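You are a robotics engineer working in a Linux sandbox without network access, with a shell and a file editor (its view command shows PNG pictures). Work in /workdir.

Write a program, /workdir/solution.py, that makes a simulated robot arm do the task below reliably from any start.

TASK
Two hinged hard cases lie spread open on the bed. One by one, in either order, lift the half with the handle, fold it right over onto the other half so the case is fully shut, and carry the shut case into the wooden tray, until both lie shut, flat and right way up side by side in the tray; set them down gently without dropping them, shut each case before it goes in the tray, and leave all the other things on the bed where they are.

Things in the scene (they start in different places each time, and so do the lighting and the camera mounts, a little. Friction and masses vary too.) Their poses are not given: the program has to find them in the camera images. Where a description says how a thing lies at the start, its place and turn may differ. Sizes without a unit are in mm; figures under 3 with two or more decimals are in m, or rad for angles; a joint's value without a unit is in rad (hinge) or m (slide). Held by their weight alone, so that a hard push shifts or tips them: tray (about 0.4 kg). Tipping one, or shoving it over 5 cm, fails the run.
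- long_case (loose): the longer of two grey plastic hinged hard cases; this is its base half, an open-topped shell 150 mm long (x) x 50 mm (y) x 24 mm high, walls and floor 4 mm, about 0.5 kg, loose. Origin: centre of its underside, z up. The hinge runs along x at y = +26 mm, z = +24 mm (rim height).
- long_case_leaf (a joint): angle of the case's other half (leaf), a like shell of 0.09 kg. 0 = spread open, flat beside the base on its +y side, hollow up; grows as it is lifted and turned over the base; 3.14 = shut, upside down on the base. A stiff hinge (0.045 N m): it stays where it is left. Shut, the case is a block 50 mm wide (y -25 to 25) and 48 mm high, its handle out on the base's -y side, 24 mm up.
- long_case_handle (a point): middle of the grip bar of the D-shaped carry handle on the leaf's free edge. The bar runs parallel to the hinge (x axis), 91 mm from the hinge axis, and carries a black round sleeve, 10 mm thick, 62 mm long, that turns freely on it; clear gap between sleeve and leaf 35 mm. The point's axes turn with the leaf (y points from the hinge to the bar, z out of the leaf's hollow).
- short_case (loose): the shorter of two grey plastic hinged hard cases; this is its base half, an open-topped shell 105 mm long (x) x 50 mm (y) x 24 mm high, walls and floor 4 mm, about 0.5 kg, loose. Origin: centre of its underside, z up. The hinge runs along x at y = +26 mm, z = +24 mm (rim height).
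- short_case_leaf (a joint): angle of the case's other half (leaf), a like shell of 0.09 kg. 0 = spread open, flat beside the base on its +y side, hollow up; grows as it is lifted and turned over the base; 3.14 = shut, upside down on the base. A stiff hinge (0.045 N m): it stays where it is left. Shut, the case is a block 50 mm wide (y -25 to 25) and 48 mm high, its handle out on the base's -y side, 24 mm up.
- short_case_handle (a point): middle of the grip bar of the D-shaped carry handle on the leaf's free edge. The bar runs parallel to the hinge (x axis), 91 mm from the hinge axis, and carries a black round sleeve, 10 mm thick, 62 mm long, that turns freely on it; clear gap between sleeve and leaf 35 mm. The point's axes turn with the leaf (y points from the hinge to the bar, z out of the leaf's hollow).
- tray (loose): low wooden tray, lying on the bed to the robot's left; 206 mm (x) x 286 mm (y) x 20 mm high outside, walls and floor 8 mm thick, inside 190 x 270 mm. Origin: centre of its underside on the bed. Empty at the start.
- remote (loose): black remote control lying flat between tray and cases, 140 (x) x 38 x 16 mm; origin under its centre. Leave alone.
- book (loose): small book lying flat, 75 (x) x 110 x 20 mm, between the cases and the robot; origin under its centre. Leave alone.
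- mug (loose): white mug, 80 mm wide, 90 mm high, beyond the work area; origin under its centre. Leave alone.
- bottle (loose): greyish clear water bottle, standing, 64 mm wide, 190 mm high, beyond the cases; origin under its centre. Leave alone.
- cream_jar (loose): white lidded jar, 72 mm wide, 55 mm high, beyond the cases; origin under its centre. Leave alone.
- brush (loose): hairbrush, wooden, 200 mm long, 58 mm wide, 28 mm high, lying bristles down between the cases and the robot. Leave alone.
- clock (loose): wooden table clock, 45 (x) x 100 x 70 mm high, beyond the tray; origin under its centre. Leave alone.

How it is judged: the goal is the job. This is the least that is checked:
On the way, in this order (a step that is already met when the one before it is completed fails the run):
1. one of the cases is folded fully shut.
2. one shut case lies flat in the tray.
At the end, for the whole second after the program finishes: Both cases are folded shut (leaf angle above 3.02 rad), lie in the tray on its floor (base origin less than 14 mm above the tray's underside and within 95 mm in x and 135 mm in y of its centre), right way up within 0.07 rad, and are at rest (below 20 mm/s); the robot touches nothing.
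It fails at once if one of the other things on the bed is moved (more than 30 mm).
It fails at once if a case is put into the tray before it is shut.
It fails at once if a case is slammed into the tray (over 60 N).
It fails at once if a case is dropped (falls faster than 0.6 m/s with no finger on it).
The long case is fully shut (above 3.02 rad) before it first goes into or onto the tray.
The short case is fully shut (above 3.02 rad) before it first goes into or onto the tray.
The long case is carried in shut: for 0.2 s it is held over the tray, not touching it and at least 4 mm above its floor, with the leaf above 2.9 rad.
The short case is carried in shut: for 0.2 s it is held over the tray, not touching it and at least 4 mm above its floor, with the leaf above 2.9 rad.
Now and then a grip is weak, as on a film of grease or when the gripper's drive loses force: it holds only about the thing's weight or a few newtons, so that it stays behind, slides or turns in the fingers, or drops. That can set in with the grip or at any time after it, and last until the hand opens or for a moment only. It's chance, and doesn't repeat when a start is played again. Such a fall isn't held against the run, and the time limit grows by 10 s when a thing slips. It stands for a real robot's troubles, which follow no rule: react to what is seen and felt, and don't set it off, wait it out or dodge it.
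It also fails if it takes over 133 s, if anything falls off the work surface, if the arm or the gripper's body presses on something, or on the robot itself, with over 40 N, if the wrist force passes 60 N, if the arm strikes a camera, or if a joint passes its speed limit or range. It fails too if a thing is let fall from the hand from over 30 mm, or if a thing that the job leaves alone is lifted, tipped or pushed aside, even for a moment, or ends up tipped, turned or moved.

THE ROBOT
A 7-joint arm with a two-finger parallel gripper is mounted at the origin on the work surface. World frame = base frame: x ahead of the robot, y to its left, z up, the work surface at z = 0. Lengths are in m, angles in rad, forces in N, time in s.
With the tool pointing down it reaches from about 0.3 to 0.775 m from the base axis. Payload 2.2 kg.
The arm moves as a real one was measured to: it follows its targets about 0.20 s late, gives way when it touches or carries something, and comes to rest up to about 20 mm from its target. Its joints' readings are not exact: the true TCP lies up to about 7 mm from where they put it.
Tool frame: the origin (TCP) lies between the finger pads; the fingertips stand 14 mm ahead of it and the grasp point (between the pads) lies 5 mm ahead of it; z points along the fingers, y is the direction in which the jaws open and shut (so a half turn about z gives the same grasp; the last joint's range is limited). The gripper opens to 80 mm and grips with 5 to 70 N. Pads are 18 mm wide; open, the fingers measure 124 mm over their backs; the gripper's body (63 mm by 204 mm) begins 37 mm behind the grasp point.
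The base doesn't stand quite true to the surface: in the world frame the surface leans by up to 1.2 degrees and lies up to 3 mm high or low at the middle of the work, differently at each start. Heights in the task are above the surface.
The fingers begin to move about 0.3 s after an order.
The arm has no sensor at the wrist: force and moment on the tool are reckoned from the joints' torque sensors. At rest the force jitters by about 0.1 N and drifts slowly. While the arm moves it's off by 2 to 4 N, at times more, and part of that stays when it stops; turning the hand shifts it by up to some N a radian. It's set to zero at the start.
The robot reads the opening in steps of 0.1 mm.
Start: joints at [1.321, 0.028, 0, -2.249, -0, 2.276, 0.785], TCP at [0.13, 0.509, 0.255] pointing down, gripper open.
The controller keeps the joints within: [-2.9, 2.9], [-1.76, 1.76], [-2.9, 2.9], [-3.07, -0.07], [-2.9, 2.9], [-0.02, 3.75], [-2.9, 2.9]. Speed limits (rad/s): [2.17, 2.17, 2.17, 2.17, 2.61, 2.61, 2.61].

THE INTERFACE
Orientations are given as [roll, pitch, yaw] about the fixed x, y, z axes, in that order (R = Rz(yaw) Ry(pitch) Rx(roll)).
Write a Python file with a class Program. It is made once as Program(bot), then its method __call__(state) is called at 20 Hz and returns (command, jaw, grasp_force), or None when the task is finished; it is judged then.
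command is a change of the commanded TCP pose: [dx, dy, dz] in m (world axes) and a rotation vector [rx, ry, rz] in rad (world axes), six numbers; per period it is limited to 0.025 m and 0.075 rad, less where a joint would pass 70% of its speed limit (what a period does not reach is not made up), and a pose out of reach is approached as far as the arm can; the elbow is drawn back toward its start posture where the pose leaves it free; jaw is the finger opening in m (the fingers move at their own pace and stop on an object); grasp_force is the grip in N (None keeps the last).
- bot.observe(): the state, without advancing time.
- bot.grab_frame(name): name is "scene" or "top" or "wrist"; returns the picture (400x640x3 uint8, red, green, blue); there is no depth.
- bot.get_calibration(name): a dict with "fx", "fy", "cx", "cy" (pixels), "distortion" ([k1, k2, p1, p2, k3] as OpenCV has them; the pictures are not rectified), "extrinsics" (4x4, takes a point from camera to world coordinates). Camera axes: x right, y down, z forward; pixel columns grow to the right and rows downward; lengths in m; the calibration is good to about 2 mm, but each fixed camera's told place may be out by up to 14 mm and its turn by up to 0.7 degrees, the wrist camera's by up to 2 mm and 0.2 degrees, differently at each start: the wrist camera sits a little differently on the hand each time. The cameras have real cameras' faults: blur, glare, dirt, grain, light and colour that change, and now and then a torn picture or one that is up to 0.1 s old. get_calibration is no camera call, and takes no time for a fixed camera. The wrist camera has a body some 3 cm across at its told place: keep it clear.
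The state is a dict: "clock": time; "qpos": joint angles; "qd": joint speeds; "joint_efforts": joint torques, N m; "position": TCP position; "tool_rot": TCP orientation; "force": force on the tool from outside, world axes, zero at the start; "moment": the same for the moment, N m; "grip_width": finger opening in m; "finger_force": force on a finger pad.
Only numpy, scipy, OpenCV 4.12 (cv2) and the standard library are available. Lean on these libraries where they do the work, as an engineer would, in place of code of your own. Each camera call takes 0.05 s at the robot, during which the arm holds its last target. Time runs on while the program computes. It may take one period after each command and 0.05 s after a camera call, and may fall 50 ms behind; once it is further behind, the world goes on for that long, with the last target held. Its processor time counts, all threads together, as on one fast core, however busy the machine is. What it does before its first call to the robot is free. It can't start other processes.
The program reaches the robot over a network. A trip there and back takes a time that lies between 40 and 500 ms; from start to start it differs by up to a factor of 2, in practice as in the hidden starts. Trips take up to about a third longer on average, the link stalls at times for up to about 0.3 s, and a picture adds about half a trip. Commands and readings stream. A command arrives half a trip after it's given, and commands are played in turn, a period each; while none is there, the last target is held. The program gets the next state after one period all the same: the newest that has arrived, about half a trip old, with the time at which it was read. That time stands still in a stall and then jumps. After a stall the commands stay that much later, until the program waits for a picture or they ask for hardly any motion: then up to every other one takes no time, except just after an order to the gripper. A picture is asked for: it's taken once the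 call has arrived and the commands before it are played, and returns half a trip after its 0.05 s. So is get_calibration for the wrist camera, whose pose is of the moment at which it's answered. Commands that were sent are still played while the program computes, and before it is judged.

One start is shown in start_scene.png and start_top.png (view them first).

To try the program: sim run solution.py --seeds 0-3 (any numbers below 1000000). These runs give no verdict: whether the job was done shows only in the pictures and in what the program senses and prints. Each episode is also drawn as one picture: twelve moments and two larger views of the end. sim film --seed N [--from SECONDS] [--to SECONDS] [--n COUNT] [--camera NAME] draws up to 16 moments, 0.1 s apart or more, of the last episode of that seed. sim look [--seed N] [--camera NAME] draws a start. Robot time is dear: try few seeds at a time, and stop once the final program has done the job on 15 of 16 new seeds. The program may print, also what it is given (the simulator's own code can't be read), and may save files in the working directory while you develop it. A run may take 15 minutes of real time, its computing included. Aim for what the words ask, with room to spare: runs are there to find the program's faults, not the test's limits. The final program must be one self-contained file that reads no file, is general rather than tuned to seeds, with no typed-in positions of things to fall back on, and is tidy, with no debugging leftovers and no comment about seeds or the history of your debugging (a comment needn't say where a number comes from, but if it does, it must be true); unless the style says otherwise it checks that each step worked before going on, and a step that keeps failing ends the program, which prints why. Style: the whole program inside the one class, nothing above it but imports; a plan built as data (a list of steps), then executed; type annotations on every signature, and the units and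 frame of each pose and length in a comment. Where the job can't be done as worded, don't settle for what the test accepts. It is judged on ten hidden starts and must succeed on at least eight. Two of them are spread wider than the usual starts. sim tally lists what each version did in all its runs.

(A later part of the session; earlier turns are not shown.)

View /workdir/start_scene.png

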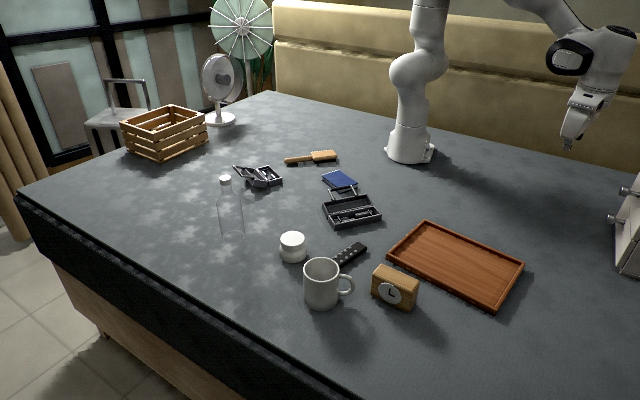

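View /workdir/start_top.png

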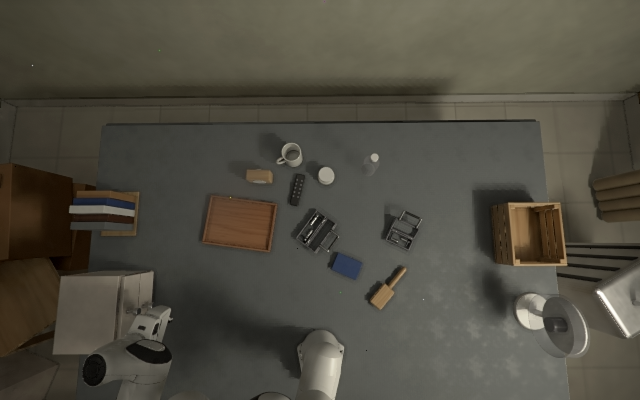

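```bash
cd /workdir && python3 - <<'E'
import re
h=open('dev/a_head.py').read(); v=open('dev/b_vision.py').read()
def rep(s,a,b):
    assert s.count(a)==1,(a,s.count(a)); return s.replace(a,b)
v=rep(v,'''    FAINT_EDGE = 0.02  # log brightness per pixel
    LEVEL_SPREAD = np.array([0.02, 0.02, 0.008, 0.01, 0.01, 0.2, 0.2])

''','')
v=rep(v,'''    WIDEST = {"jar": 0.072, "bottle": 0.064}  # m: these are wider than the tops by which they are found

''','')
h=rep(h,'''    MAP_CENTRE,''','''    WIDEST = {"jar": 0.072, "bottle": 0.064}  # m: these are wider than the tops by which they are found
    MAP_CENTRE,''')
h=rep(h,"from dataclasses import dataclass, replace","from collections import Counter, deque\nfrom dataclasses import dataclass")
h=rep(h,"Generator, NamedTuple","Generator, Iterable, NamedTuple")
h=rep(h,'''        pose: Optional[np.ndarray] = None  # body pose, once seen
''','''        pose: Optional[np.ndarray] = None  # body pose, once seen
        loose: bool = False  # it left the fingers unplanned, so it may lie off its pose, and tilted

    class Fold(NamedTuple):
        half_turns: int  # hand yaw less case yaw, in half turns
        lean_start: float  # of the hand about the bar, rad; positive away from the case's +y side
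        lean_end: float
        slide: float  # of the grip along the bar, m
        draw: float  # how far the base is pulled to where the leaf lay, m
''')
h+='''    FAINT_EDGE = 0.02  # relative change of brightness per pixel
    GOOD_FIT = 0.5  # least mean edge strength of a fit that is believed
    # How far (m and rad) each part of a guessed body pose may be off.
    NEW_SPREAD = np.array([0.02, 0.02, 0.008, 0.015, 0.015, 0.2, 0.2])
    KNOWN_SPREAD = np.array([0.02, 0.02, 0.002, 0.010, 0.010, 0.2, 0.2])
    LOOSE_SPREAD = np.array([0.03, 0.03, 0.020, 0.200, 0.200, 0.3, 0.2])

    # Motion.
    PERIOD = 0.05
    SURVEY_Z, TRAVEL_Z = 0.33, 0.225  # TCP heights, m, world: above everything on the bed
    FINGERTIP = 0.014  # m ahead of the TCP
    BAR_DEPTH = 0.005  # the bar is held this far ahead of the TCP, m
    CASE_GRIP = np.array([0.0, 0.0, 0.025])  # TCP while carrying, m, case frame: the pads span both shells
    PRESS_POINT = np.array([0.0, 0.065, 0.0])  # on the leaf's back, m, case frame with the leaf spread open
    RELEASE_ANGLE, DRAW_ANGLE, SHUT_ANGLE = 2.7, 0.8, 3.06  # leaf angles, rad
    JAW_OPEN, JAW_BAR, JAW_CASE = 0.080, 0.034, 0.068  # m
    BAR_FORCE, CASE_FORCE = 30.0, 65.0  # N
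    MARGIN = np.array([0.012, 0.012, 0.007])  # kept free beside and above other things, m
    TRIES = 4
'''
v=rep(v,"and whether the point can be seen.","and its weight (0 if it is hidden).")
v=rep(v,'''        across = np.cross(along, points - view.eye.astype(np.float32))
        across /= np.linalg.norm(across, axis=-1, keepdims=True) + 1e-9
''','''        sight = points - view.eye.astype(np.float32)
        sight /= np.linalg.norm(sight, axis=-1, keepdims=True)
        across = np.cross(along, sight)
        weight = np.linalg.norm(across, axis=-1) + 1e-9  # an edge seen end on counts for little
        across /= weight[..., None]
''')
v=rep(v,'''        sign = np.sign((lit * across).sum(-1)) + edges.dark_rod * np.sign(edges.radius)
''','''        facing = (lit * across).sum(-1)
        weight *= np.where(edges.lit.any(1), facing * facing, 1)  # and so does a rim seen edge on
        sign = np.sign(facing) + edges.dark_rod * np.sign(edges.radius)
''')
v=rep(v,"return pixel, normal, sign, seen","return pixel, normal, sign, weight * seen")
v=rep(v,"- [0.0003, 0.0003, 0.0003]","- 0.0003")
v=rep(v,"use = seen[0]\n","use = seen[0] > 0.3\n")
v=rep(v,'''    @staticmethod
    def _sample(''','''    @classmethod
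    def _contrast(cls, view: View) -> np.ndarray:
        """Gradient of the brightness over its local mean: unlike that of its log, it leaves edges in place."""
        light = np.exp(view.bright)
        return cls._gradient(light) / cv2.GaussianBlur(light, (0, 0), 3)[..., None]

    @staticmethod
    def _sample(''')
a=v.index("    def _find_case"); b=v.index("    def _best_fit")
v=v[:a]+'''    def _guess_case(self, view: View, gradient: np.ndarray, case: Body, centre: np.ndarray, half: np.ndarray,
                    leaf_range: tuple[float, float]) -> list[np.ndarray]:
        """Likely body poses of a case with its leaf within leaf_range (rad), up to half (m) each way from centre
        (m, world, on the surface). They come from the base's rim or, if that is covered, from the leaf's back."""
        length, width, height = case.size
        covered = leaf_range[0] > 2.3
        lines = self._frame_lines((0, 0, 0), length, width, 0, False)
        if not covered:
            lines += self._frame_lines((0, 0, 0), length - 2 * self.SHELL_WALL, width - 2 * self.SHELL_WALL, 1, False)
        score, places = self._match(view, view.bright, self._edges(lines, 0.012), centre + [0, 0, height * (1 + covered)],
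                                    half, 0.0015, np.arange(0, np.pi, 0.045), 2 * self.FAINT_EDGE)
        guesses = [self._sweep_leaf(view, gradient, case, np.array([x, y, centre[2], 0, 0, yaw + turn, 0]), leaf_range)
                   for (x, y, yaw), turn in itertools.product(self._peaks(score, places, 6, 4), (0, np.pi))]
        return [pose for _, pose in sorted(guesses, key=lambda guess: -guess[0])[:4]]

    def _sweep_leaf(self, view: View, gradient: np.ndarray, case: Body, pose: np.ndarray,
                    leaf_range: tuple[float, float]) -> tuple[float, np.ndarray]:
        """Tries leaf angles within leaf_range (rad) on a body pose. Gives the best evidence and its pose."""
        poses = np.array([[*pose[:6], angle] for angle in np.arange(leaf_range[1], leaf_range[0] - 0.04, -0.04)])
        evidence = self._support(view, gradient, case, poses)[0]
        return evidence.max(), poses[evidence.argmax()]

'''+v[b:]
v=rep(v,'''        return quality, np.array([x, y, yaw]), solids
''','''        if name == "mug":  # its handle is where it is brightest just outside the rim
            turns = Rotation.from_euler("z", np.arange(0, 2 * np.pi, 0.15)).as_matrix()
            image = ([x, y, 0.07] + 0.056 * turns[:, :, 0]) @ view.matrix[:, :3].T + view.matrix[:, 3]
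            axes = turns[self._sample(view.bright, image[None, :, :2] / image[None, :, 2:]).argmax()]
            solids.append(self.Solid([x, y, 0.04] + 0.055 * axes[:, 0], axes, np.array([0.017, 0.010, 0.04])))
        return quality, np.array([x, y, yaw]), solids
''')
v=rep(v,"np.minimum(detail, 0.15), (0, 0), 11), places, 4, 20)","np.minimum(detail, 0.1), (0, 0), 15), places, 5, 20)")
v=rep(v,'''    @staticmethod
    def _distance(''','''    def _map_error(self, view: View) -> np.ndarray:
        """What must be added (m, world) to places from the top picture to agree with the measured cases."""
        steps = np.arange(-0.04, 0.04, 0.0015)
        shifts = np.array([[x, y, 0, 0, 0, 0, 0] for x in steps for y in steps])
        gradient, total = self._contrast(view), np.zeros(len(shifts))
        for case in self.cases:
            pixel, normal, sign, seen = self._project(view, case, case.pose + np.vstack([np.zeros(7), 0.01 * np.eye(7)[:2]]))
            use = seen[0] > 0.3
            moved = pixel[0, use] + (shifts[:, :2] @ (pixel[1:] - pixel[0]).mean(1) / 0.01)[:, None]
            total += self._edge_strength(self._sample(gradient, moved), normal[0, use], sign[0, use], 0.05).sum(1)
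        return -shifts[total.argmax(), :3]

    @staticmethod
    def _distance(''')
open('dev/a_head.py','w').write(h); open('dev/b_vision.py','w').write(v)
E
cat > dev/c_plan.py <<'E'

    # ------------------------------------------------------------------ clearance

    def _case_solids(self, case: Body, pose: np.ndarray) -> list[Solid]:
        """Base, leaf and handle of a case at a body pose."""
        (base, base_origin), (leaf, leaf_origin) = ((axes[0], origin[0]) for axes, origin in self._frames(pose[None]))
        half = np.array(case.size) / 2
        return [self.Solid(base_origin + base @ [0, 0, half[2]], base, half),
                self.Solid(leaf_origin + leaf @ [0, 2 * self.HINGE[1], half[2]], leaf, half),
                self.Solid(leaf_origin + leaf @ [0, 0.0995, self.HINGE[2]], leaf, np.array([0.042, 0.0225, 0.005]))]

    def _obstacles(self, case: Body, with_tray: bool = True) -> list[Solid]:
        """All that must be kept clear of while working on a case, grown by the margin."""
        solids = list(self.things)
        solids += [solid for other in self.cases if other is not case for solid in self._case_solids(other, other.pose)]
        if with_tray:
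            axes, half = Rotation.from_euler("z", self.tray.pose[5]).as_matrix(), np.array(self.TRAY_SIZE) / 2
            for axis, side in itertools.product(np.eye(3)[:2], (-1, 1)):
                centre = self.tray.pose[:3] + axes @ (side * axis * (half - self.TRAY_WALL / 2) + [0, 0, half[2]])
                solids.append(self.Solid(centre, axes, np.where(axis, self.TRAY_WALL / 2, half)))
        return [solid._replace(half=solid.half + self.MARGIN, corner=solid.corner and solid.corner + self.MARGIN[0])
                for solid in solids]

    @staticmethod
    def _outline(half_x: float, half_y: float, heights: Iterable[float], spacing: float = 0.016) -> np.ndarray:
        """Points (m) around a centred rectangle of the given half sizes, at each of the heights."""
        xs, ys = (np.linspace(-half, half, int(2 * half / spacing) + 2) for half in (half_x, half_y))
        return np.array([[x, y, z] for z in heights for x in xs for y in ys if abs(x) == half_x or abs(y) == half_y])

    def _hand_points(self, hands: np.ndarray, jaw: float) -> np.ndarray:
        """Points (m, world) on the fingers, the gripper's body, the wrist and its camera at hand poses (n, 6)."""
        fingers = [[x, side * (jaw / 2 + thick), z] for x in (-0.01, 0.01) for side in (-1, 1)
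                   for thick, z in ((0, -self.FINGERTIP), (0.011, -self.FINGERTIP), (0.016, 0.01))]
        return self._placed(np.vstack([fingers, self.hand_shape]), hands)

    @staticmethod
    def _placed(points: np.ndarray, hands: np.ndarray) -> np.ndarray:
        """Takes points (m) from the hand's upright frame to the world, for each of the hand poses (n, 6)."""
        return points @ Rotation.from_euler("xyz", hands[:, [4, 5, 3]]).as_matrix().transpose(0, 2, 1) + hands[:, None, :3]

    def _intrusion(self, points: np.ndarray, solids: list[Solid]) -> float:
        """How deep (m) any of the points (m, world) lies in any of the solids."""
        points = points.reshape(-1, 3)
        low, high = points.min(0), points.max(0)
        near = [solid for solid in solids
                if (np.abs(solid.centre - (low + high) / 2) < (high - low) / 2 + np.abs(solid.axes) @ solid.half).all()]
        return max(0.0, -self._distance(points, near).min())

    @staticmethod
    def _reachable(hands: np.ndarray) -> bool:
        """Whether the arm's length and the last joint's range allow all the hand poses (n, 6)."""
        wrist = hands[:, :3] + 0.206 * Rotation.from_euler("xyz", hands[:, [4, 5, 3]]).apply([0, 0, 1])
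        last_joint = np.pi / 4 + np.arctan2(wrist[:, 1], wrist[:, 0]) - hands[:, 3]
        return bool((np.hypot(wrist[:, 0], wrist[:, 1]) < 0.775).all() and (np.abs(last_joint) < 2.55).all())

    def _clearest(self, options: Iterable[tuple[float, Any]], intrusion: Callable[[Any], float]) -> tuple[float, Any]:
        """Of (cost, option) pairs, the best by cost and by intrusion (m) into the margins, with its total cost."""
        best = (np.inf, None)
        for cost, option in sorted(options, key=lambda pair: pair[0]):
            if cost >= best[0]:
                break
            best = min(best, (cost + 400 * intrusion(option), option), key=lambda pair: pair[0])
        return best

    # ------------------------------------------------------------------ planning the fold

    @staticmethod
    def _hand_at(pose: np.ndarray, point: np.ndarray, half_turns: int, lean: float = 0.0, back: float = 0.0) -> np.ndarray:
        """The hand pose square to a body pose and leaning (rad) about its x axis, with the TCP back (m) behind a
        point (m, body frame)."""
        body = Rotation.from_euler("xyz", pose[3:6])
        turn = body * Rotation.from_euler("zx", [half_turns * np.pi, lean])
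        lean, nod, yaw = turn.as_euler("xyz")
        yaw += 2 * np.pi * round((pose[5] + half_turns * np.pi - yaw) / (2 * np.pi))
        return np.array([*(pose[:3] + body.apply(point) + turn.apply([0, 0, back])), yaw, lean, nod])

    def _on_leaf(self, point: np.ndarray, angle: float) -> np.ndarray:
        """Where a point (m, case frame with the leaf spread open) lies in the case frame at a leaf angle (rad)."""
        return self.HINGE + Rotation.from_euler("x", angle).apply(point - self.HINGE)

    def _half_turns(self, pose: np.ndarray) -> list[int]:
        """The two nearest ways, in half turns, to square the hand to a body pose."""
        mid_range = np.pi / 4 + np.arctan2(pose[1], pose[0])
        first = int(np.floor((mid_range - pose[5]) / np.pi))
        return [first, first + 1]

    def _fold_stages(self, pose: np.ndarray, fold: Fold, count: int) -> np.ndarray:
        """Body poses of the case from now until the handle is let go."""
        angles = np.linspace(pose[6], self.RELEASE_ANGLE, count)
        stages = np.array([[*pose[:6], angle] for angle in angles])
        if fold.draw:  # pulled while the leaf slopes, the base slides and does not tip
            at = np.searchsorted(angles, self.DRAW_ANGLE)
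            stages = np.insert(stages, at, stages[at], axis=0)
            stages[at + 1:, :3] += Rotation.from_euler("xyz", pose[3:6]).apply([0, fold.draw, 0])
        return stages

    def _hand_on_bar(self, stage: np.ndarray, fold: Fold, back: float = 0.0) -> np.ndarray:
        """The hand pose that holds the bar of a case at a body pose, or stands back (m) from that."""
        lean = np.interp(stage[6], [1.2, 2.5], [fold.lean_start, fold.lean_end])
        bar = self._on_leaf(self.HINGE + [fold.slide, self.BAR_REACH, 0], stage[6])
        return self._hand_at(stage, bar, fold.half_turns, lean, self.BAR_DEPTH + back)

    def _hand_pressing(self, pose: np.ndarray, half_turns: int, angle: float) -> np.ndarray:
        """The hand pose with the fingertips on the leaf's back at a leaf angle (rad)."""
        return self._hand_at(pose, self._on_leaf(self.PRESS_POINT, angle), half_turns, back=self.FINGERTIP)

    def _above(self, hand: np.ndarray) -> np.ndarray:
        """The hand pose raised to the travel height."""
        return np.array([*hand[:2], max(hand[2], self.TRAVEL_Z), *hand[3:]])

    def _fold_intrusion(self, case: Body, fold: Fold, obstacles: list[Solid]) -> float:
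        """How deep (m) a fold, with the press and the grip after it, enters the margins."""
        stages = self._fold_stages(case.pose, fold, 7)
        shut = np.append(stages[-1, :6], np.pi)
        arc = np.array([self._hand_on_bar(stage, fold) for stage in stages])
        ends = np.array([self._hand_on_bar(stages[0], fold, 0.03), self._hand_pressing(shut, fold.half_turns, np.pi)])
        grip = self._hand_at(shut, self.CASE_GRIP, fold.half_turns)[None]
        if not self._reachable(np.vstack([arc, ends, grip])):
            return np.inf
        points = self._hand_points(np.vstack([arc, ends]), self.JAW_BAR)
        own = max(self._intrusion(points[i], [solid._replace(half=solid.half + 0.005)
                                              for solid in self._case_solids(case, stages[i])[:2]]) for i in (0, len(arc) - 1))
        handle = self._placed(self._outline(0.042, 0.005, [-0.005]), self._hand_at(shut, self._on_leaf(
            self.HINGE + [0, self.BAR_REACH, 0], np.pi), 0)[None])
        return (own + self._intrusion(points, obstacles) + self._intrusion(self._hand_points(grip, self.JAW_CASE), obstacles)
                + 0.3 * self._intrusion(handle + [0, 0, self.MARGIN[2]], obstacles))

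    def _plan_fold(self, case: Body) -> tuple[float, Optional[Fold]]:
        """The best way to fold a case, with its cost."""
        obstacles, options = self._obstacles(case), []
        draws = (0.0, 0.018, 0.036) if case.pose[6] < self.DRAW_ANGLE + 0.2 else (0.0,)
        for fold in itertools.starmap(self.Fold, itertools.product(
                self._half_turns(case.pose), (0.0, 0.2, 0.4, 0.6, -0.25), (0.0, -0.3, -0.55), (0.0, -0.015, 0.015), draws)):
            turn = abs(case.pose[5] + fold.half_turns * np.pi - self.goal[3])
            cost = abs(fold.lean_start) + abs(fold.lean_end) + 25 * abs(fold.slide) + 35 * fold.draw + 0.1 * turn
            options.append((cost, fold))
        return self._clearest(options, lambda fold: self._fold_intrusion(case, fold, obstacles))

    # ------------------------------------------------------------------ planning the carry

    def _slot(self, side: int, yaw: float) -> np.ndarray:
        """Body pose of a shut case of that yaw (rad, world) in the tray's +y or -y half (side +1 or -1)."""
        handle_outward = side * np.cos(yaw - self.tray.pose[5]) < 0
        offset = Rotation.from_euler("xyz", self.tray.pose[3:6]).apply(
            [0, side * (0.058 if handle_outward else 0.080), self.TRAY_WALL])
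        return np.array([*(self.tray.pose[:3] + offset), 0, 0, yaw, np.pi])

    def _in_tray_frame(self, pose: np.ndarray) -> np.ndarray:
        """A body pose's origin (m) in the tray's frame."""
        return Rotation.from_euler("xyz", self.tray.pose[3:6]).inv().apply(pose[:3] - self.tray.pose[:3])

    def _plan_carry(self, case: Body, side: int) -> tuple[int, np.ndarray, np.ndarray]:
        """Gives the grip's half turns, the route (hand poses: grip, over the bed, set down) and the slot's pose."""
        obstacles, without_tray = self._obstacles(case), self._obstacles(case, with_tray=False)
        share = np.linspace(0, 1, 14)[:, None]
        shape = np.vstack([self._outline(case.size[0] / 2, case.size[1] / 2, [0.0], 0.025),
                           self._outline(0.042, 0.005, [0.019], 0.03) - [0, 0.065, 0]]) - self.CASE_GRIP
        options = []
        for half_turns, end_turns in itertools.product(self._half_turns(case.pose), self._half_turns(self.tray.pose)):
            slot = self._slot(side, self.tray.pose[5] + (end_turns - half_turns) * np.pi)
            start, end = (self._hand_at(pose, self.CASE_GRIP, half_turns) for pose in (case.pose, slot))
            aside = np.cross([0, 0, 1], end[:3] - start[:3])
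            for height, bow in itertools.product((0.045, 0.07, 0.11, 0.21), (0.0, -0.12, 0.12, -0.25, 0.25)):
                route = start + share * (end - start)
                route[:, :3] += 4 * share * (1 - share) * bow * aside
                route[:, 2] = max(start[2], end[2]) - self.TRAY_WALL + height
                route[:, 4:] = 0
                cost = 8 * height + abs(bow) + 0.1 * (abs(end[3] - start[3]) + abs(start[3] - self.goal[3]))
                options.append((cost, (half_turns, np.vstack([start, route, end]), slot)))

        def intrusion(option: tuple[int, np.ndarray, np.ndarray]) -> float:
            half_turns, route, _ = option
            if not self._reachable(route):
                return np.inf
            load = self._placed(shape * [1, (-1.0) ** half_turns, 1], route[1:-1])
            over_things = (self._distance(load * [1, 1, 0] + [0, 0, 0.01], self.things) < 0).any(1).mean()
            return (self._intrusion(self._hand_points(route[:1], self.JAW_CASE), obstacles)
                    + self._intrusion(self._hand_points(route[1:], self.JAW_CASE), without_tray)
                    + self._intrusion(load, obstacles) + 0.002 * over_things)

        cost, option = self._clearest(options, intrusion)
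        if cost > self.NO_ROOM:
            raise self.Setback("there is no room to grip it and take it to the tray")
        return option

    NO_ROOM = 12.0
E
cat > dev/d_motion.py <<'E'

    # ------------------------------------------------------------------ motion

    @staticmethod
    def _tool_turn(hand: np.ndarray) -> Rotation:
        """The tool frame's orientation in the world at a hand pose."""
        return Rotation.from_euler("xyz", [np.pi + hand[4], hand[5], hand[3]])

    def _hand(self) -> np.ndarray:
        """The measured hand pose, its yaw within half a turn of the goal's."""
        roll, nod, yaw = self.state["tool_rot"]
        yaw = self.goal[3] + (yaw - self.goal[3] + np.pi) % (2 * np.pi) - np.pi
        return np.array([*self.state["position"], yaw, roll % (2 * np.pi) - np.pi, nod])

    def _tick(self) -> Action:
        """Sends one command towards the goal, with the trim that makes up for the arm's sag and friction."""
        target = self.goal + self.trim
        turn = self._tool_turn(target) * self._tool_turn(self.sent).inv()
        command = np.concatenate([target[:3] - self.sent[:3], turn.as_rotvec()])
        self.sent = target
        yield command, self.jaw, self.grip_force
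        if self.held_width and abs(self.state["grip_width"] - self.held_width) > 0.005:
            self.held_width = 0.0
            raise self.Setback("it slipped from the fingers")

    def _move(self, hands: Iterable[np.ndarray], speed: float = 0.4, rate: float = 1.4) -> Action:
        """Moves smoothly through hand poses, at up to speed (m/s) and rate (rad/s) taken together."""
        path = np.vstack([self.goal, *hands])
        steps = np.diff(path, axis=0)
        lengths = np.linalg.norm(steps[:, :3], axis=1) / speed + np.linalg.norm(steps[:, 3:], axis=1) / rate
        along = np.concatenate([[0], np.cumsum(lengths + 1e-6)])
        count, ramp = int(along[-1] / self.PERIOD) + 1, np.hanning(11)
        pace = np.convolve(np.ones(count), ramp)[1:-1]
        for reached in np.cumsum(pace) / pace.sum() * along[-1]:
            self.goal = np.array([np.interp(reached, along, column) for column in path.T])
            yield from self._tick()

    def _wait(self, least: float, reading: str, tolerance: float) -> Action:
        """Waits until all commands are played, then at least least s more and until a reading (m) is steady."""
        self.bot.get_calibration("wrist")  # answered only once the commands before it are played
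        self.state = self.bot.observe()
        start, recent = self.state["clock"], deque(maxlen=4)
        while self.state["clock"] < start + 2.5:
            yield from self._tick()
            if not recent or self.state["clock"] > recent[-1]["clock"]:
                recent.append(self.state)
            if (self.state["clock"] >= start + least and len(recent) == recent.maxlen
                    and np.ptp([state[reading] for state in recent], axis=0).max() < tolerance):
                return

    def _settle(self) -> Action:
        yield from self._wait(0.3, "position", 0.001)

    def _trim(self) -> Action:
        """Lets the arm come to rest and takes its error into the trim, for the motion that follows."""
        yield from self._settle()
        error = np.clip(self.goal - self._hand(), -self.MOST_TRIM, self.MOST_TRIM)
        self.trim = self.trim + error
        self.goal = self.goal - error

    MOST_TRIM = np.array([0.02, 0.02, 0.02, 0.1, 0.05, 0.05])

    def _arrive(self, hand: np.ndarray, speed: float, tolerance: np.ndarray) -> Action:
        """Moves to a hand pose at up to speed (m/s) and corrects until within tolerance (m, world x, y and z)."""
        for _ in range(4):
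            yield from self._move([hand], speed)
            before = self.state["force"]
            yield from self._trim()
            if (np.abs(self.goal - hand)[:3] < tolerance).all():
                return
            if np.linalg.norm(self.state["force"] - before) > 12:
                break
        raise self.Setback("the hand does not get to its place")

    def _set_jaw(self, jaw: float, force: float) -> Action:
        """Opens or closes the fingers to jaw (m) with force (N), and waits for them."""
        self.jaw, self.grip_force, self.held_width = jaw, force, 0.0
        yield from self._tick()
        yield from self._wait(0.5, "grip_width", 0.0003)

    def _grip(self, width: float, force: float) -> Action:
        """Closes on something width (m) wide with force (N), and from then on watches that it stays held."""
        yield from self._set_jaw(0.0, force)
        if abs(self.state["grip_width"] - width) > 0.004:
            raise self.Setback(f"the fingers closed to {1000 * self.state['grip_width']:.0f} mm, not {1000 * width:.0f} mm")
        self.held_width = self.state["grip_width"]

    def _travel(self, hand: np.ndarray) -> Action:
        """Goes up to the travel height and over to a hand pose at or above it."""
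        if self.goal[2] < self.TRAVEL_Z - 0.03:
            yield from self._move([self._above(self.goal) - [0, 0, 0.015, 0, 0, 0], hand])
        else:
            yield from self._move([hand])

    def _look(self, spot: np.ndarray, height: float, yaw: float) -> Generator[Order, None, View]:
        """Takes a wrist picture with the TCP at height (m) over a spot (m, world) and the hand at yaw (rad)."""
        place = spot[:2] * min(1.0, 0.73 / np.hypot(*spot[:2]))
        yield from self._travel(np.array([*place, height, yaw, 0, 0]))
        yield from self._trim()
        picture = self.bot.grab_frame("wrist")
        self.state = self.bot.observe()
        return self._view("wrist", picture, {**self.wrist, "extrinsics": self._tool_frame() @ self.wrist_mount})

    def _tool_frame(self) -> np.ndarray:
        """The measured tool frame in the world (4x4, m)."""
        frame = np.eye(4)
        frame[:3, :3], frame[:3, 3] = Rotation.from_euler("xyz", self.state["tool_rot"]).as_matrix(), self.state["position"]
        return frame

    # ------------------------------------------------------------------ the steps

    def _map_bed(self) -> Action:
        """Finds the tray and the things to keep clear of in the top picture."""
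        yield from self._tick()
        self.top = self._view("top", self.bot.grab_frame("top"), self.bot.get_calibration("top"))
        self.things, self.tray_solids = [], []
        for name in self.THINGS:
            if name == "remote":  # it looks like half a case, so it is sought once the cases are known
                continue
            score, (x, y, yaw), solids = self._find_thing(self.top, name, self.things + self.tray_solids)
            if name in ("tray", "mug", "bottle") and score < 0.3:
                raise self.Setback(f"the {name} is not to be seen")
            if name == "tray":
                self.tray.pose, self.tray_solids = np.array([x, y, 0, 0, 0, yaw, 0]), solids
            else:
                self.things += solids

    def _measure_tray(self) -> Action:
        view = yield from self._look(self.tray.pose[:2] + [0.015, 0], self.SURVEY_Z, 0.0)
        _, places = scored = self._match(view, view.warm, self.tray.edges, self.tray.pose[:3] + [0, 0, self.TRAY_SIZE[2]],
                                         np.full(2, 0.05), 0.003, self.tray.pose[5] + np.arange(-0.06, 0.07, 0.02), 0.03)
        x, y, yaw = self._peaks(*scored, 1, 4)[0]
        pose, _, strength = self._best_fit(view, self._gradient(view.warm), self.tray,
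                                           [np.array([x, y, 0, 0, 0, yaw, 0])], self.NEW_SPREAD)
        if strength < self.GOOD_FIT:
            raise self.Setback("the tray's outline does not fit the wrist picture")
        self.tray.pose = pose

    def _find_cases(self) -> Action:
        """Looks at the busy spots of the top picture until both cases are measured, then corrects the map by them."""
        spots = self._busy_spots(self.top, self.things + self.tray_solids)
        spots[:2] = spots[np.argsort(-spots[:2, 1])]  # of the two likeliest, first the one that is on the way
        found = []
        for spot in spots:
            missing = [case for case in self.cases if case.pose is None]
            found = [solid for case in self.cases if case.pose is not None for solid in self._case_solids(case, case.pose)]
            if not missing or self._distance(spot[None] + [0, 0, 0.02], found)[0] < 0.025:
                continue
            view = yield from self._look(spot + [0.015, 0, 0], self.SURVEY_Z, 0.0)
            gradient = self._contrast(view)
            fits = [(case, *self._best_fit(view, gradient, case, self._guess_case(
                view, gradient, case, spot, np.full(2, 0.09), (0.0, 1.0)), self.NEW_SPREAD)) for case in missing]
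            case, pose, _, strength = max(fits, key=lambda fit: fit[2] * fit[3])
            if strength > self.GOOD_FIT + 0.1 and self._distance(pose[None, :3] + [0, 0, 0.02], found)[0] > 0.02:
                case.pose = pose
        for case in self.cases:
            if case.pose is None:
                raise self.Setback(f"the {case.name} is not to be seen")

    def _choose_order(self) -> Action:
        """Corrects the map by the measured cases. The case nearer the tray goes first, unless it has less room."""
        yield from self._tick()
        error = self._map_error(self.top)
        taken = [solid._replace(centre=solid.centre - error, half=solid.half + [0.005, 0.005, 0.1])
                 for case in self.cases for solid in self._case_solids(case, np.append(case.pose[:6], 0))]
        self.things += self._find_thing(self.top, "remote", taken + self.things + self.tray_solids)[2]
        self.things = [solid._replace(centre=solid.centre + error) for solid in self.things]
        self.cases.sort(key=lambda case: 5 * np.linalg.norm(case.pose[:2] - self.tray.pose[:2]) + self._plan_fold(case)[0])

    def _measure_case(self, index: int) -> Action:
        """Measures a case at a slant from its handle's side, where the leaf's angle shows best."""
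        case = self.cases[index]
        if case.loose:
            yield from self._search_case(case)
        yaw = min((case.pose[5] + turns * np.pi for turns in self._half_turns(case.pose)),
                  key=lambda yaw: abs(yaw - self.goal[3]) + 9 * (not self._reachable(np.array([[*case.pose[:3], yaw, 0, 0]]))))
        aside = np.interp(case.pose[6], [0.4, 1.2, 2.0, 2.8], [0.15, 0.06, 0.0, -0.08])
        view = yield from self._look(self._hand_at(case.pose, np.array([0, aside, 0]), 0), self.TRAVEL_Z, yaw)
        gradient = self._contrast(view)
        leaf_range = (max(case.pose[6] - 0.4, 0.0), min(case.pose[6] + 0.4, np.pi))
        level = np.abs(case.pose[3:5]).max() < 0.05
        spread = self.LOOSE_SPREAD if not level else self.NEW_SPREAD if case.pose[6] < 1 else self.KNOWN_SPREAD
        guesses = self._guess_case(view, gradient, case, case.pose[:3], np.full(2, 0.03), leaf_range)
        guesses = [pose for pose in guesses if np.cos(pose[5] - case.pose[5]) > 0.8]
        pose, _, strength = self._best_fit(view, gradient, case, [case.pose, *guesses], spread)
        if strength < self.GOOD_FIT:
            case.loose = True
            raise self.Setback("its shape does not fit the wrist picture")
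        case.pose = pose

    def _search_case(self, case: Body) -> Action:
        """Finds a case again that got away near its last known pose, however it now lies."""
        view = yield from self._look(case.pose[:3], self.SURVEY_Z - 0.04, self.goal[3])
        gradient = self._contrast(view)
        guesses = [self._sweep_leaf(view, gradient, case, case.pose, (0.0, np.pi))[1]]
        for height, leaf_range in ((0.0, (0.0, 2.5)), (0.0, (2.5, np.pi)), (0.012, (2.5, np.pi))):
            guesses += self._guess_case(view, gradient, case, case.pose[:3] + [0, 0, height], np.full(2, 0.08), leaf_range)
        pose, _, strength = self._best_fit(view, gradient, case, guesses, self.LOOSE_SPREAD)
        if strength < self.GOOD_FIT:
            raise self.Setback("it is not to be found again")
        case.pose, case.loose = pose, False

    def _fold(self, index: int) -> Action:
        """Takes the handle and swings the leaf over the base until it is nearly shut."""
        case = self.cases[index]
        if case.pose[6] > self.RELEASE_ANGLE - 0.15:
            return
        cost, fold = self._plan_fold(case)
        if cost > self.NO_ROOM:
            raise self.Setback("there is no room for the hand at its handle")
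        self.jaw = self.JAW_BAR
        near = self._hand_on_bar(case.pose, fold, 0.025)
        yield from self._move([self._above(near), near], 0.3)
        yield from self._trim()
        yield from self._move([near], 0.1)
        yield from self._arrive(self._hand_on_bar(case.pose, fold), 0.08, np.array([0.004, 0.004, 0.0025]))
        case.loose = True
        yield from self._grip(2 * self.SLEEVE_RADIUS, self.BAR_FORCE)
        stages = self._fold_stages(case.pose, fold, 40)
        yield from self._move([self._hand_on_bar(stage, fold) for stage in stages], 0.07, 0.8)
        yield from self._settle()
        yield from self._set_jaw(self.JAW_BAR - 0.006, self.BAR_FORCE)
        case.pose, case.loose = stages[-1], False
        yield from self._move([self._hand_on_bar(case.pose, fold, 0.035)], 0.2)

    def _press_shut(self, index: int) -> Action:
        """Follows the leaf's back down with closed fingertips until the leaf rests on the base."""
        case = self.cases[index]
        if case.pose[6] > self.SHUT_ANGLE:
            return
        half_turns = round((self.goal[3] - case.pose[5]) / np.pi)
        arc = [self._hand_pressing(case.pose, half_turns, angle) for angle in np.linspace(case.pose[6] - 0.2, np.pi, 8)]
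        start = arc[0] + [0, 0, 0.015, 0, 0, 0]
        self.jaw = 0.0
        yield from self._move([np.array([*start[:2], max(start[2], self.goal[2] - 0.01), *start[3:]]), start], 0.2)
        yield from self._trim()
        free = self.state["force"][2]
        yield from self._move(arc, 0.05)
        for depth in (0.003, 0.006, 0.009):
            yield from self._move([arc[-1] - [0, 0, depth, 0, 0, 0]], 0.05)
            yield from self._settle()
            if self.state["force"][2] - free > 4 or self._hand()[2] < arc[-1][2] - 0.002:
                break
        case.pose[6] = np.pi
        yield from self._move([arc[-1] + [0, 0, 0.02, 0, 0, 0]], 0.2)
        self.jaw = self.JAW_CASE

    def _check_shut(self, index: int) -> Action:
        case = self.cases[index]
        if self.goal[2] < self.TRAVEL_Z - 0.03:  # the hand has been at the case since it was last seen
            yield from self._measure_case(index)
        if case.pose[6] < self.SHUT_ANGLE:
            raise self.Setback(f"its leaf stands at {case.pose[6]:.2f} rad")

    def _is_stowed(self, index: int) -> bool:
        """Whether a case lies shut and flat on the tray's floor, the first one leaving room for the second."""
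        pose = self.cases[index].pose
        x, y, z = self._in_tray_frame(pose)
        return bool(pose[6] > self.SHUT_ANGLE and np.abs(pose[3:5]).max() < 0.05 and z < self.TRAY_WALL + 0.006
                    and abs(x) < 0.04 and 0.04 < self.SIDES[index] * y < 0.11 and abs(np.sin(pose[5] - self.tray.pose[5])) < 0.25)

    SIDES = (1, -1)

    def _carry(self, index: int) -> Action:
        """Grips the shut case across both shells, takes it to its half of the tray and sets it down."""
        case = self.cases[index]
        half_turns, route, slot = self._plan_carry(case, self.SIDES[index])
        self.jaw = self.JAW_CASE
        near = self._hand_at(case.pose, self.CASE_GRIP, half_turns, back=0.048)
        yield from self._move([self._above(near), near], 0.3)
        yield from self._trim()
        yield from self._move([near], 0.1)
        yield from self._arrive(route[0], 0.1, np.array([0.004, 0.004, 0.0025]))
        case.loose = True
        yield from self._grip(self.CASE_WIDTH, self.CASE_FORCE)
        yield from self._move([route[1]], 0.1)
        yield from self._trim()
        yield from self._move([route[1]], 0.1)
        yield from self._move(route[2:-1], 0.25, 1.1)
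        yield from self._move([route[-1] + [0, 0, 0.022, 0, 0, 0]], 0.12)
        yield from self._trim()
        hanging = self.state["force"][2]
        for depth in (0.002, 0.005, 0.008, 0.011):
            yield from self._move([route[-1] - [0, 0, depth, 0, 0, 0]], 0.035)
            yield from self._settle()
            if self.state["force"][2] - hanging > 3:
                break
        yield from self._set_jaw(self.JAW_CASE - 0.004, self.CASE_FORCE)
        case.pose, case.loose = slot, False
        yield from self._move([route[-1] + [0, 0, 0.045, 0, 0, 0]], 0.15)

    def _check_stowed(self, index: int) -> Action:
        yield from self._measure_case(index)
        if not self._is_stowed(index):
            raise self.Setback("it does not lie shut and flat in its half of the tray")

    def _back_off(self) -> Action:
        """After a setback low over the bed: lets go and draws the hand straight back."""
        if self.goal[2] > self.TRAVEL_Z - 0.03:
            return
        self.held_width = 0.0
        yield from self._settle()
        yield from self._set_jaw(min(self.state["grip_width"] + 0.016, self.JAW_OPEN), self.BAR_FORCE)
        yield from self._move([self.goal + np.append(self._tool_turn(self.goal).apply([0, 0, -0.04]), [0, 0, 0])], 0.12)

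    # ------------------------------------------------------------------ the plan and its execution

    def __init__(self, bot: Any) -> None:
        self.cases = [self._case(name, length) for name, length in self.CASE_LENGTHS.items()]
        self.tray = self._tray()
        self.top: Optional[Program.View] = None
        self.things: list[Program.Solid] = []
        self.tray_solids: list[Program.Solid] = []
        # Gripper's body, wrist and wrist camera: m, in the hand's upright frame (the tool frame with z up).
        self.hand_shape = np.vstack([self._outline(0.0315, 0.102, (0.032, 0.065, 0.12)),
                                     self._outline(0.0, 0.09, [0.032]), self._outline(0.05, 0.05, (0.13, 0.18), 0.03),
                                     self._outline(0.02, 0.02, (0.06, 0.1), 0.03) + [0.0645, 0.014, 0]])
        self.plan = [self.Step("map the bed", self._map_bed), self.Step("measure the tray", self._measure_tray),
                     self.Step("find the cases", self._find_cases), self.Step("choose the order", self._choose_order)]
        for index, which in enumerate(("first", "second")):
            self.plan += [self.Step(f"measure the {which} case", self._measure_case, (index,)),
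                          self.Step(f"fold the {which} case", self._fold, (index,), resume=1),
                          self.Step(f"press the {which} case shut", self._press_shut, (index,), resume=2),
                          self.Step(f"check that the {which} case is shut", self._check_shut, (index,), resume=3),
                          self.Step(f"carry the {which} case", self._carry, (index,), resume=4),
                          self.Step(f"check the {which} case in the tray", self._check_stowed, (index,), resume=5)]
        self.run = self._execute()

        self.bot = bot
        self.wrist = bot.get_calibration("wrist")
        self.state = bot.observe()
        self.wrist_mount = np.linalg.inv(self._tool_frame()) @ self.wrist["extrinsics"]  # camera to tool, m
        self.goal = np.zeros(6)  # hand pose that the arm is meant to have
        self.goal = self._hand()
        self.sent = self.goal  # hand pose last commanded
        self.trim = np.zeros(6)  # commanded less meant hand pose
        self.jaw, self.grip_force = self.JAW_OPEN, self.BAR_FORCE
        self.held_width = 0.0  # m, of what is being held; 0 if nothing is

    def _execute(self) -> Action:
        setbacks, at = Counter(), 0
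        while at < len(self.plan):
            step = self.plan[at]
            try:
                yield from step.action(*step.args)
                at += 1
            except self.Setback as setback:
                print(f"{self.state['clock']:.1f} s, {step.name}: {setback}")
                yield from self._back_off()
                setbacks[at] += 1
                if setbacks[at] >= self.TRIES:
                    print(f"Giving up: could not {step.name} in {self.TRIES} tries.")
                    return
                at -= step.resume
        print(f"{self.state['clock']:.1f} s: both cases lie shut in the tray.")

    def __call__(self, state: dict) -> Optional[Order]:
        self.state = state
        return next(self.run, None)
E
cat > dev/wrap.py <<'E'

import pickle, time, os
np.set_printoptions(precision=3,suppress=True,linewidth=200)
Base=Program
class Program(Base):
    def __init__(s,bot):
        s.L=[];s.S=[];s.F=[];s.tag=str(time.time_ns())[-11:-3];s.stepname=''
        super().__init__(bot)
        def wrap(st):
            def f(*a):
                s.stepname=st.name; print(f"{s.state['clock']:.1f} > {st.name}") if VERB else 0
                yield from st.action(*a)
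            return st._replace(action=f)
        s.plan=[wrap(st) for st in s.plan]
    def _view(s,cam,pic,cal):
        s.S.append((cam,pic,cal,s.state,s.stepname)); return super()._view(cam,pic,cal)
    def _best_fit(s,view,g,body,guesses,spread):
        r=super()._best_fit(view,g,body,guesses,spread)
        s.F.append((len(s.S)-1,body.name,r,None if body.pose is None else body.pose.copy(),spread))
        if VERB: print('   fit',body.name,(r[0][:3]*1e3).round(1),r[0][3:],round(r[1]),round(r[2],2))
        return r
    def _plan_fold(s,c):
        r=super()._plan_fold(c)
        if VERB or r[0]>.35: print('   fold',c.name,round(r[0],2),tuple(r[1] or ()))
        return r
    def _plan_carry(s,c,side):
        r=super()._plan_carry(c,side)
        if VERB: print('   carry z',r[1][3][2].round(3),'yaw',r[1][[0,-1],3])
        return r
    def _wait(s,*a):
        yield from super()._wait(*a)
        if VERB>1: print(f"      {s.state['clock']:.1f} err",((s._hand()-s.goal)*1e3).round(1),'F',s.state['force'].round(1),'w',round(s.state['grip_width']*1e3,1),round(s.state['finger_force'],1),'z',round(s.goal[2]*1e3))
    def __call__(s,st):
        r=super().__call__(st)
        s.L.append((st,s.goal.copy(),s.trim.copy(),s.jaw,s.stepname,s.held_width))
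        if r is None or (st['clock']>131 and len(s.L)%40==0):
            pickle.dump(dict(L=s.L,S=s.S,F=s.F,things=[tuple(t) for t in s.things]),open(f'/workdir/dev/d/r{s.tag}.pkl','wb')); print('TAG',s.tag)
        return r
E
cat > dev/go.sh <<'E'
#!/bin/bash
# usage: go.sh seeds verbosity
cd /workdir
[ -f dev/a_head.py ] && cat dev/a_head.py dev/b_vision.py dev/c_plan.py dev/d_motion.py > solution.py
(cat solution.py; echo "VERB=$2"; cat dev/wrap.py) > dev/dbg.py
sim run dev/dbg.py --seeds $1 > dev/out.txt; cat dev/out.txt
awk '/^seed [0-9]+:/{s=$2; sub(":","",s)} /TAG/{print "mv -f dev/d/r"$2".pkl dev/d/run"s".pkl 2>/dev/null"}' dev/out.txt | bash; true
E
chmod +x dev/go.sh; cat dev/a_head.py dev/b_vision.py dev/c_plan.py dev/d_motion.py > solution.py
sed -i "s#^exec(open('dev/a_head.*#exec(open('solution.py').read())#" dev/tv.py
cat > dev/t4.py <<'E'
exec(open('dev/tv.py').read())
class Bot:
    def __init__(s,sh): s.sh=sh
    def get_calibration(s,n): return s.sh[0][2] if n=='top' else s.sh[2][2]
    def observe(s): return s.sh[2][3]
    def grab_frame(s,n): return s.sh[0][1]
out=[]
for s in (1,8,9,11,19,22,24):
    sh=pickle.load(open(f'dev/d/s{s}.pkl','rb'))[1]; P=Program(Bot(sh)); list(P._map_bed()); t0=P.tray.pose.copy()
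    def look(spot,h,y,j=2):
        yield 0
        return P._view(*sh[j][:3])
    P._look=look; list(P._measure_tray()); print(s,'tray',P.tray.pose,(P.tray.pose-t0)[:2]*1e3)
    def look3(spot,h,y):
        yield 0
        print('  spot',spot); return P._view(*sh[3][:3])._replace(rows=330)
    P._look=look3; t=time.time()
    try: list(P._find_cases())
    except P.Setback as e: print(e); continue
    print('  t',time.time()-t);t=time.time()
    print('  maperr',P._map_error(P.top)*1e3); list(P._choose_order()); print('  t',time.time()-t)
    for c in P.cases:
        t=time.time(); r=P._plan_fold(c); print('  ',c.name,c.pose,r,round(time.time()-t,2))
    c=P.cases[0]; c.pose[6]=np.pi; t=time.time(); r=P._plan_carry(c,1); print('   carry',r[1][[0,7,-1]].ravel(),time.time()-t)
    v=P._view(*sh[3][:3]); im=sh[3][1][:,:,::-1].copy()
    for x in P.things: drawsolid(im,v,x,1,(0,255,0))
    out.append(im)
out+=[out[0]*0]*9
cv2.imwrite('m.png',np.vstack([np.hstack(out[i:i+3]) for i in (0,3,6)]))
E
OMP_NUM_THREADS=1 python3 dev/t4.py
```

View /workdir/m.png

```text
1 tray [ 0.542  0.36   0.006 -0.009 -0.002  0.159  0.   ] [ 19.613 -15.204]
  spot [0.618 0.078 0.   ]
  spot [ 0.57  -0.198  0.   ]
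  t 1.1241581439971924
  maperr [ 13.  -27.5  -0. ]
  t 1.5539536476135254
   short case [ 0.634  0.078 -0.002  0.    -0.002  2.531  0.189] (np.float64(0.062274149323066214), Fold(half_turns=-1, lean_start=0.0, lean_end=0.0, slide=0.0, draw=0.0)) 0.01
   long case [ 0.533 -0.218  0.003 -0.002 -0.004  4.382  0.466] (np.float64(10.059463480211964), Fold(half_turns=-1, lean_start=0.0, lean_end=0.0, slide=0.015, draw=0.018)) 1.14
   carry [ 0.634  0.078  0.023 -0.611 -0.     0.002  0.587  0.235  0.075 -0.256  0.     0.     0.532  0.417  0.038  0.159  0.     0.   ] 0.006747722625732422
8 tray [ 0.386  0.281  0.002  0.    -0.001  0.093  0.   ] [7.988 2.019]
  spot [ 0.585 -0.009  0.   ]
  spot [ 0.546 -0.381  0.   ]
  t 0.8467156887054443
  maperr [ 5.5 -2.  -0. ]
  t 0.4787113666534424
   long case [ 0.547 -0.001  0.001  0.003 -0.001  4.617  0.062] (np.float64(0.5213334094667096), Fold(half_turns=-1, lean_start=0.0, lean_end=0.0, slide=0.015, draw=0.0)) 0.04
   short case [ 0.544 -0.429  0.003 -0.005  0.001  0.371  0.416] (np.float64(0.0359252758666505), Fold(half_turns=0, lean_start=0.0, lean_end=0.0, slide=0.0, draw=0.0)) 0.0
   carry [ 0.547 -0.001  0.026  1.476 -0.003  0.001  0.47   0.156  0.072  0.837  0.     0.     0.381  0.339  0.035  0.093  0.     0.   ] 0.0067653656005859375
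9 tray [ 0.5    0.368  0.001 -0.009 -0.002  0.019  0.   ] [-3.993 -6.903]
  spot [0.579 0.063 0.   ]
  spot [ 0.51  -0.348  0.   ]
  spot [ 0.717 -0.042  0.   ]
  spot [0.387 0.627 0.   ]
  spot [0.225 0.627 0.   ]
the short case is not to be seen
11 tray [ 0.554  0.307 -0.002  0.    -0.005 -0.209  0.   ] [26.079  1.329]
  spot [ 0.561 -0.111  0.   ]
  spot [ 0.513 -0.348  0.   ]
  t 0.8554139137268066
  maperr [ 11.5 -11.   -0. ]
  t 0.41963672637939453
   long case [ 0.563 -0.108  0.     0.     0.001  2.843 -0.052] (np.float64(0.03104577179259893), Fold(half_turns=-1, lean_start=0.0, lean_end=0.0, slide=0.0, draw=0.0)) 0.0
   short case [ 0.47  -0.35  -0.002  0.003 -0.002  4.041  0.193] (np.float64(0.08879353982795327), Fold(half_turns=-1, lean_start=0.0, lean_end=0.0, slide=0.0, draw=0.0)) 0.0
   carry [ 0.563 -0.108  0.025 -0.298 -0.    -0.001  0.508  0.11   0.068 -0.257  0.     0.     0.566  0.364  0.031 -0.209  0.     0.   ] 0.03474283218383789
19 tray [ 0.599  0.297 -0.003 -0.005 -0.003  0.113  0.   ] [ -0.651 -11.716]
  spot [0.618 0.072 0.   ]
  spot [ 0.621 -0.147  0.   ]
  t 0.8735840320587158
  maperr [ -5. -26.  -0.]
  t 1.7344694137573242
   long case [ 0.599 -0.155 -0.     0.007  0.001  3.061  0.09 ] (np.float64(0.00927005035494184), Fold(half_turns=-1, lean_start=0.0, lean_end=0.0, slide=0.0, draw=0.0)) 0.01
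   short case [ 0.562  0.031 -0.002 -0.     0.     5.181  0.128] (np.float64(3.876014324912366), Fold(half_turns=-2, lean_start=0.4, lean_end=0.0, slide=0.0, draw=0.0)) 1.45
   carry [ 0.599 -0.154  0.025 -0.081 -0.007 -0.001  0.596  0.081  0.092  0.009  0.     0.     0.593  0.355  0.03   0.113  0.     0.   ] 0.01861262321472168
22 tray [ 0.533  0.352  0.002 -0.009 -0.006  0.042  0.   ] [16.52   4.129]
  spot [0.561 0.081 0.   ]
  spot [ 0.483 -0.258  0.   ]
  t 0.9849610328674316
  maperr [ 8.5 -5.  -0. ]
  t 0.9565930366516113
   long case [ 0.525  0.09  -0.005 -0.     0.001  3.288  0.213] (np.float64(0.013447888656265583), Fold(half_turns=-1, lean_start=0.0, lean_end=0.0, slide=0.0, draw=0.0)) 0.0
   short case [ 0.496 -0.303  0.002 -0.003  0.002  0.228  0.096] (np.float64(2.0614906487963203), Fold(half_turns=0, lean_start=0.4, lean_end=0.0, slide=0.0, draw=0.0)) 0.56
   carry [ 0.525  0.09   0.02   0.146  0.    -0.001  0.527  0.238  0.072  0.098  0.     0.     0.53   0.41   0.035  0.042  0.     0.   ] 0.0063169002532958984
24 tray [ 0.43   0.231  0.003 -0.001 -0.002 -0.015  0.   ] [ 24.548 -17.631]
  spot [0.588 0.012 0.   ]
  spot [ 0.48  -0.132  0.   ]
  spot [0.708 0.312 0.   ]
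  spot [0.774 0.201 0.   ]
  spot [ 0.528 -0.57   0.   ]
the short case is not to be seen
```

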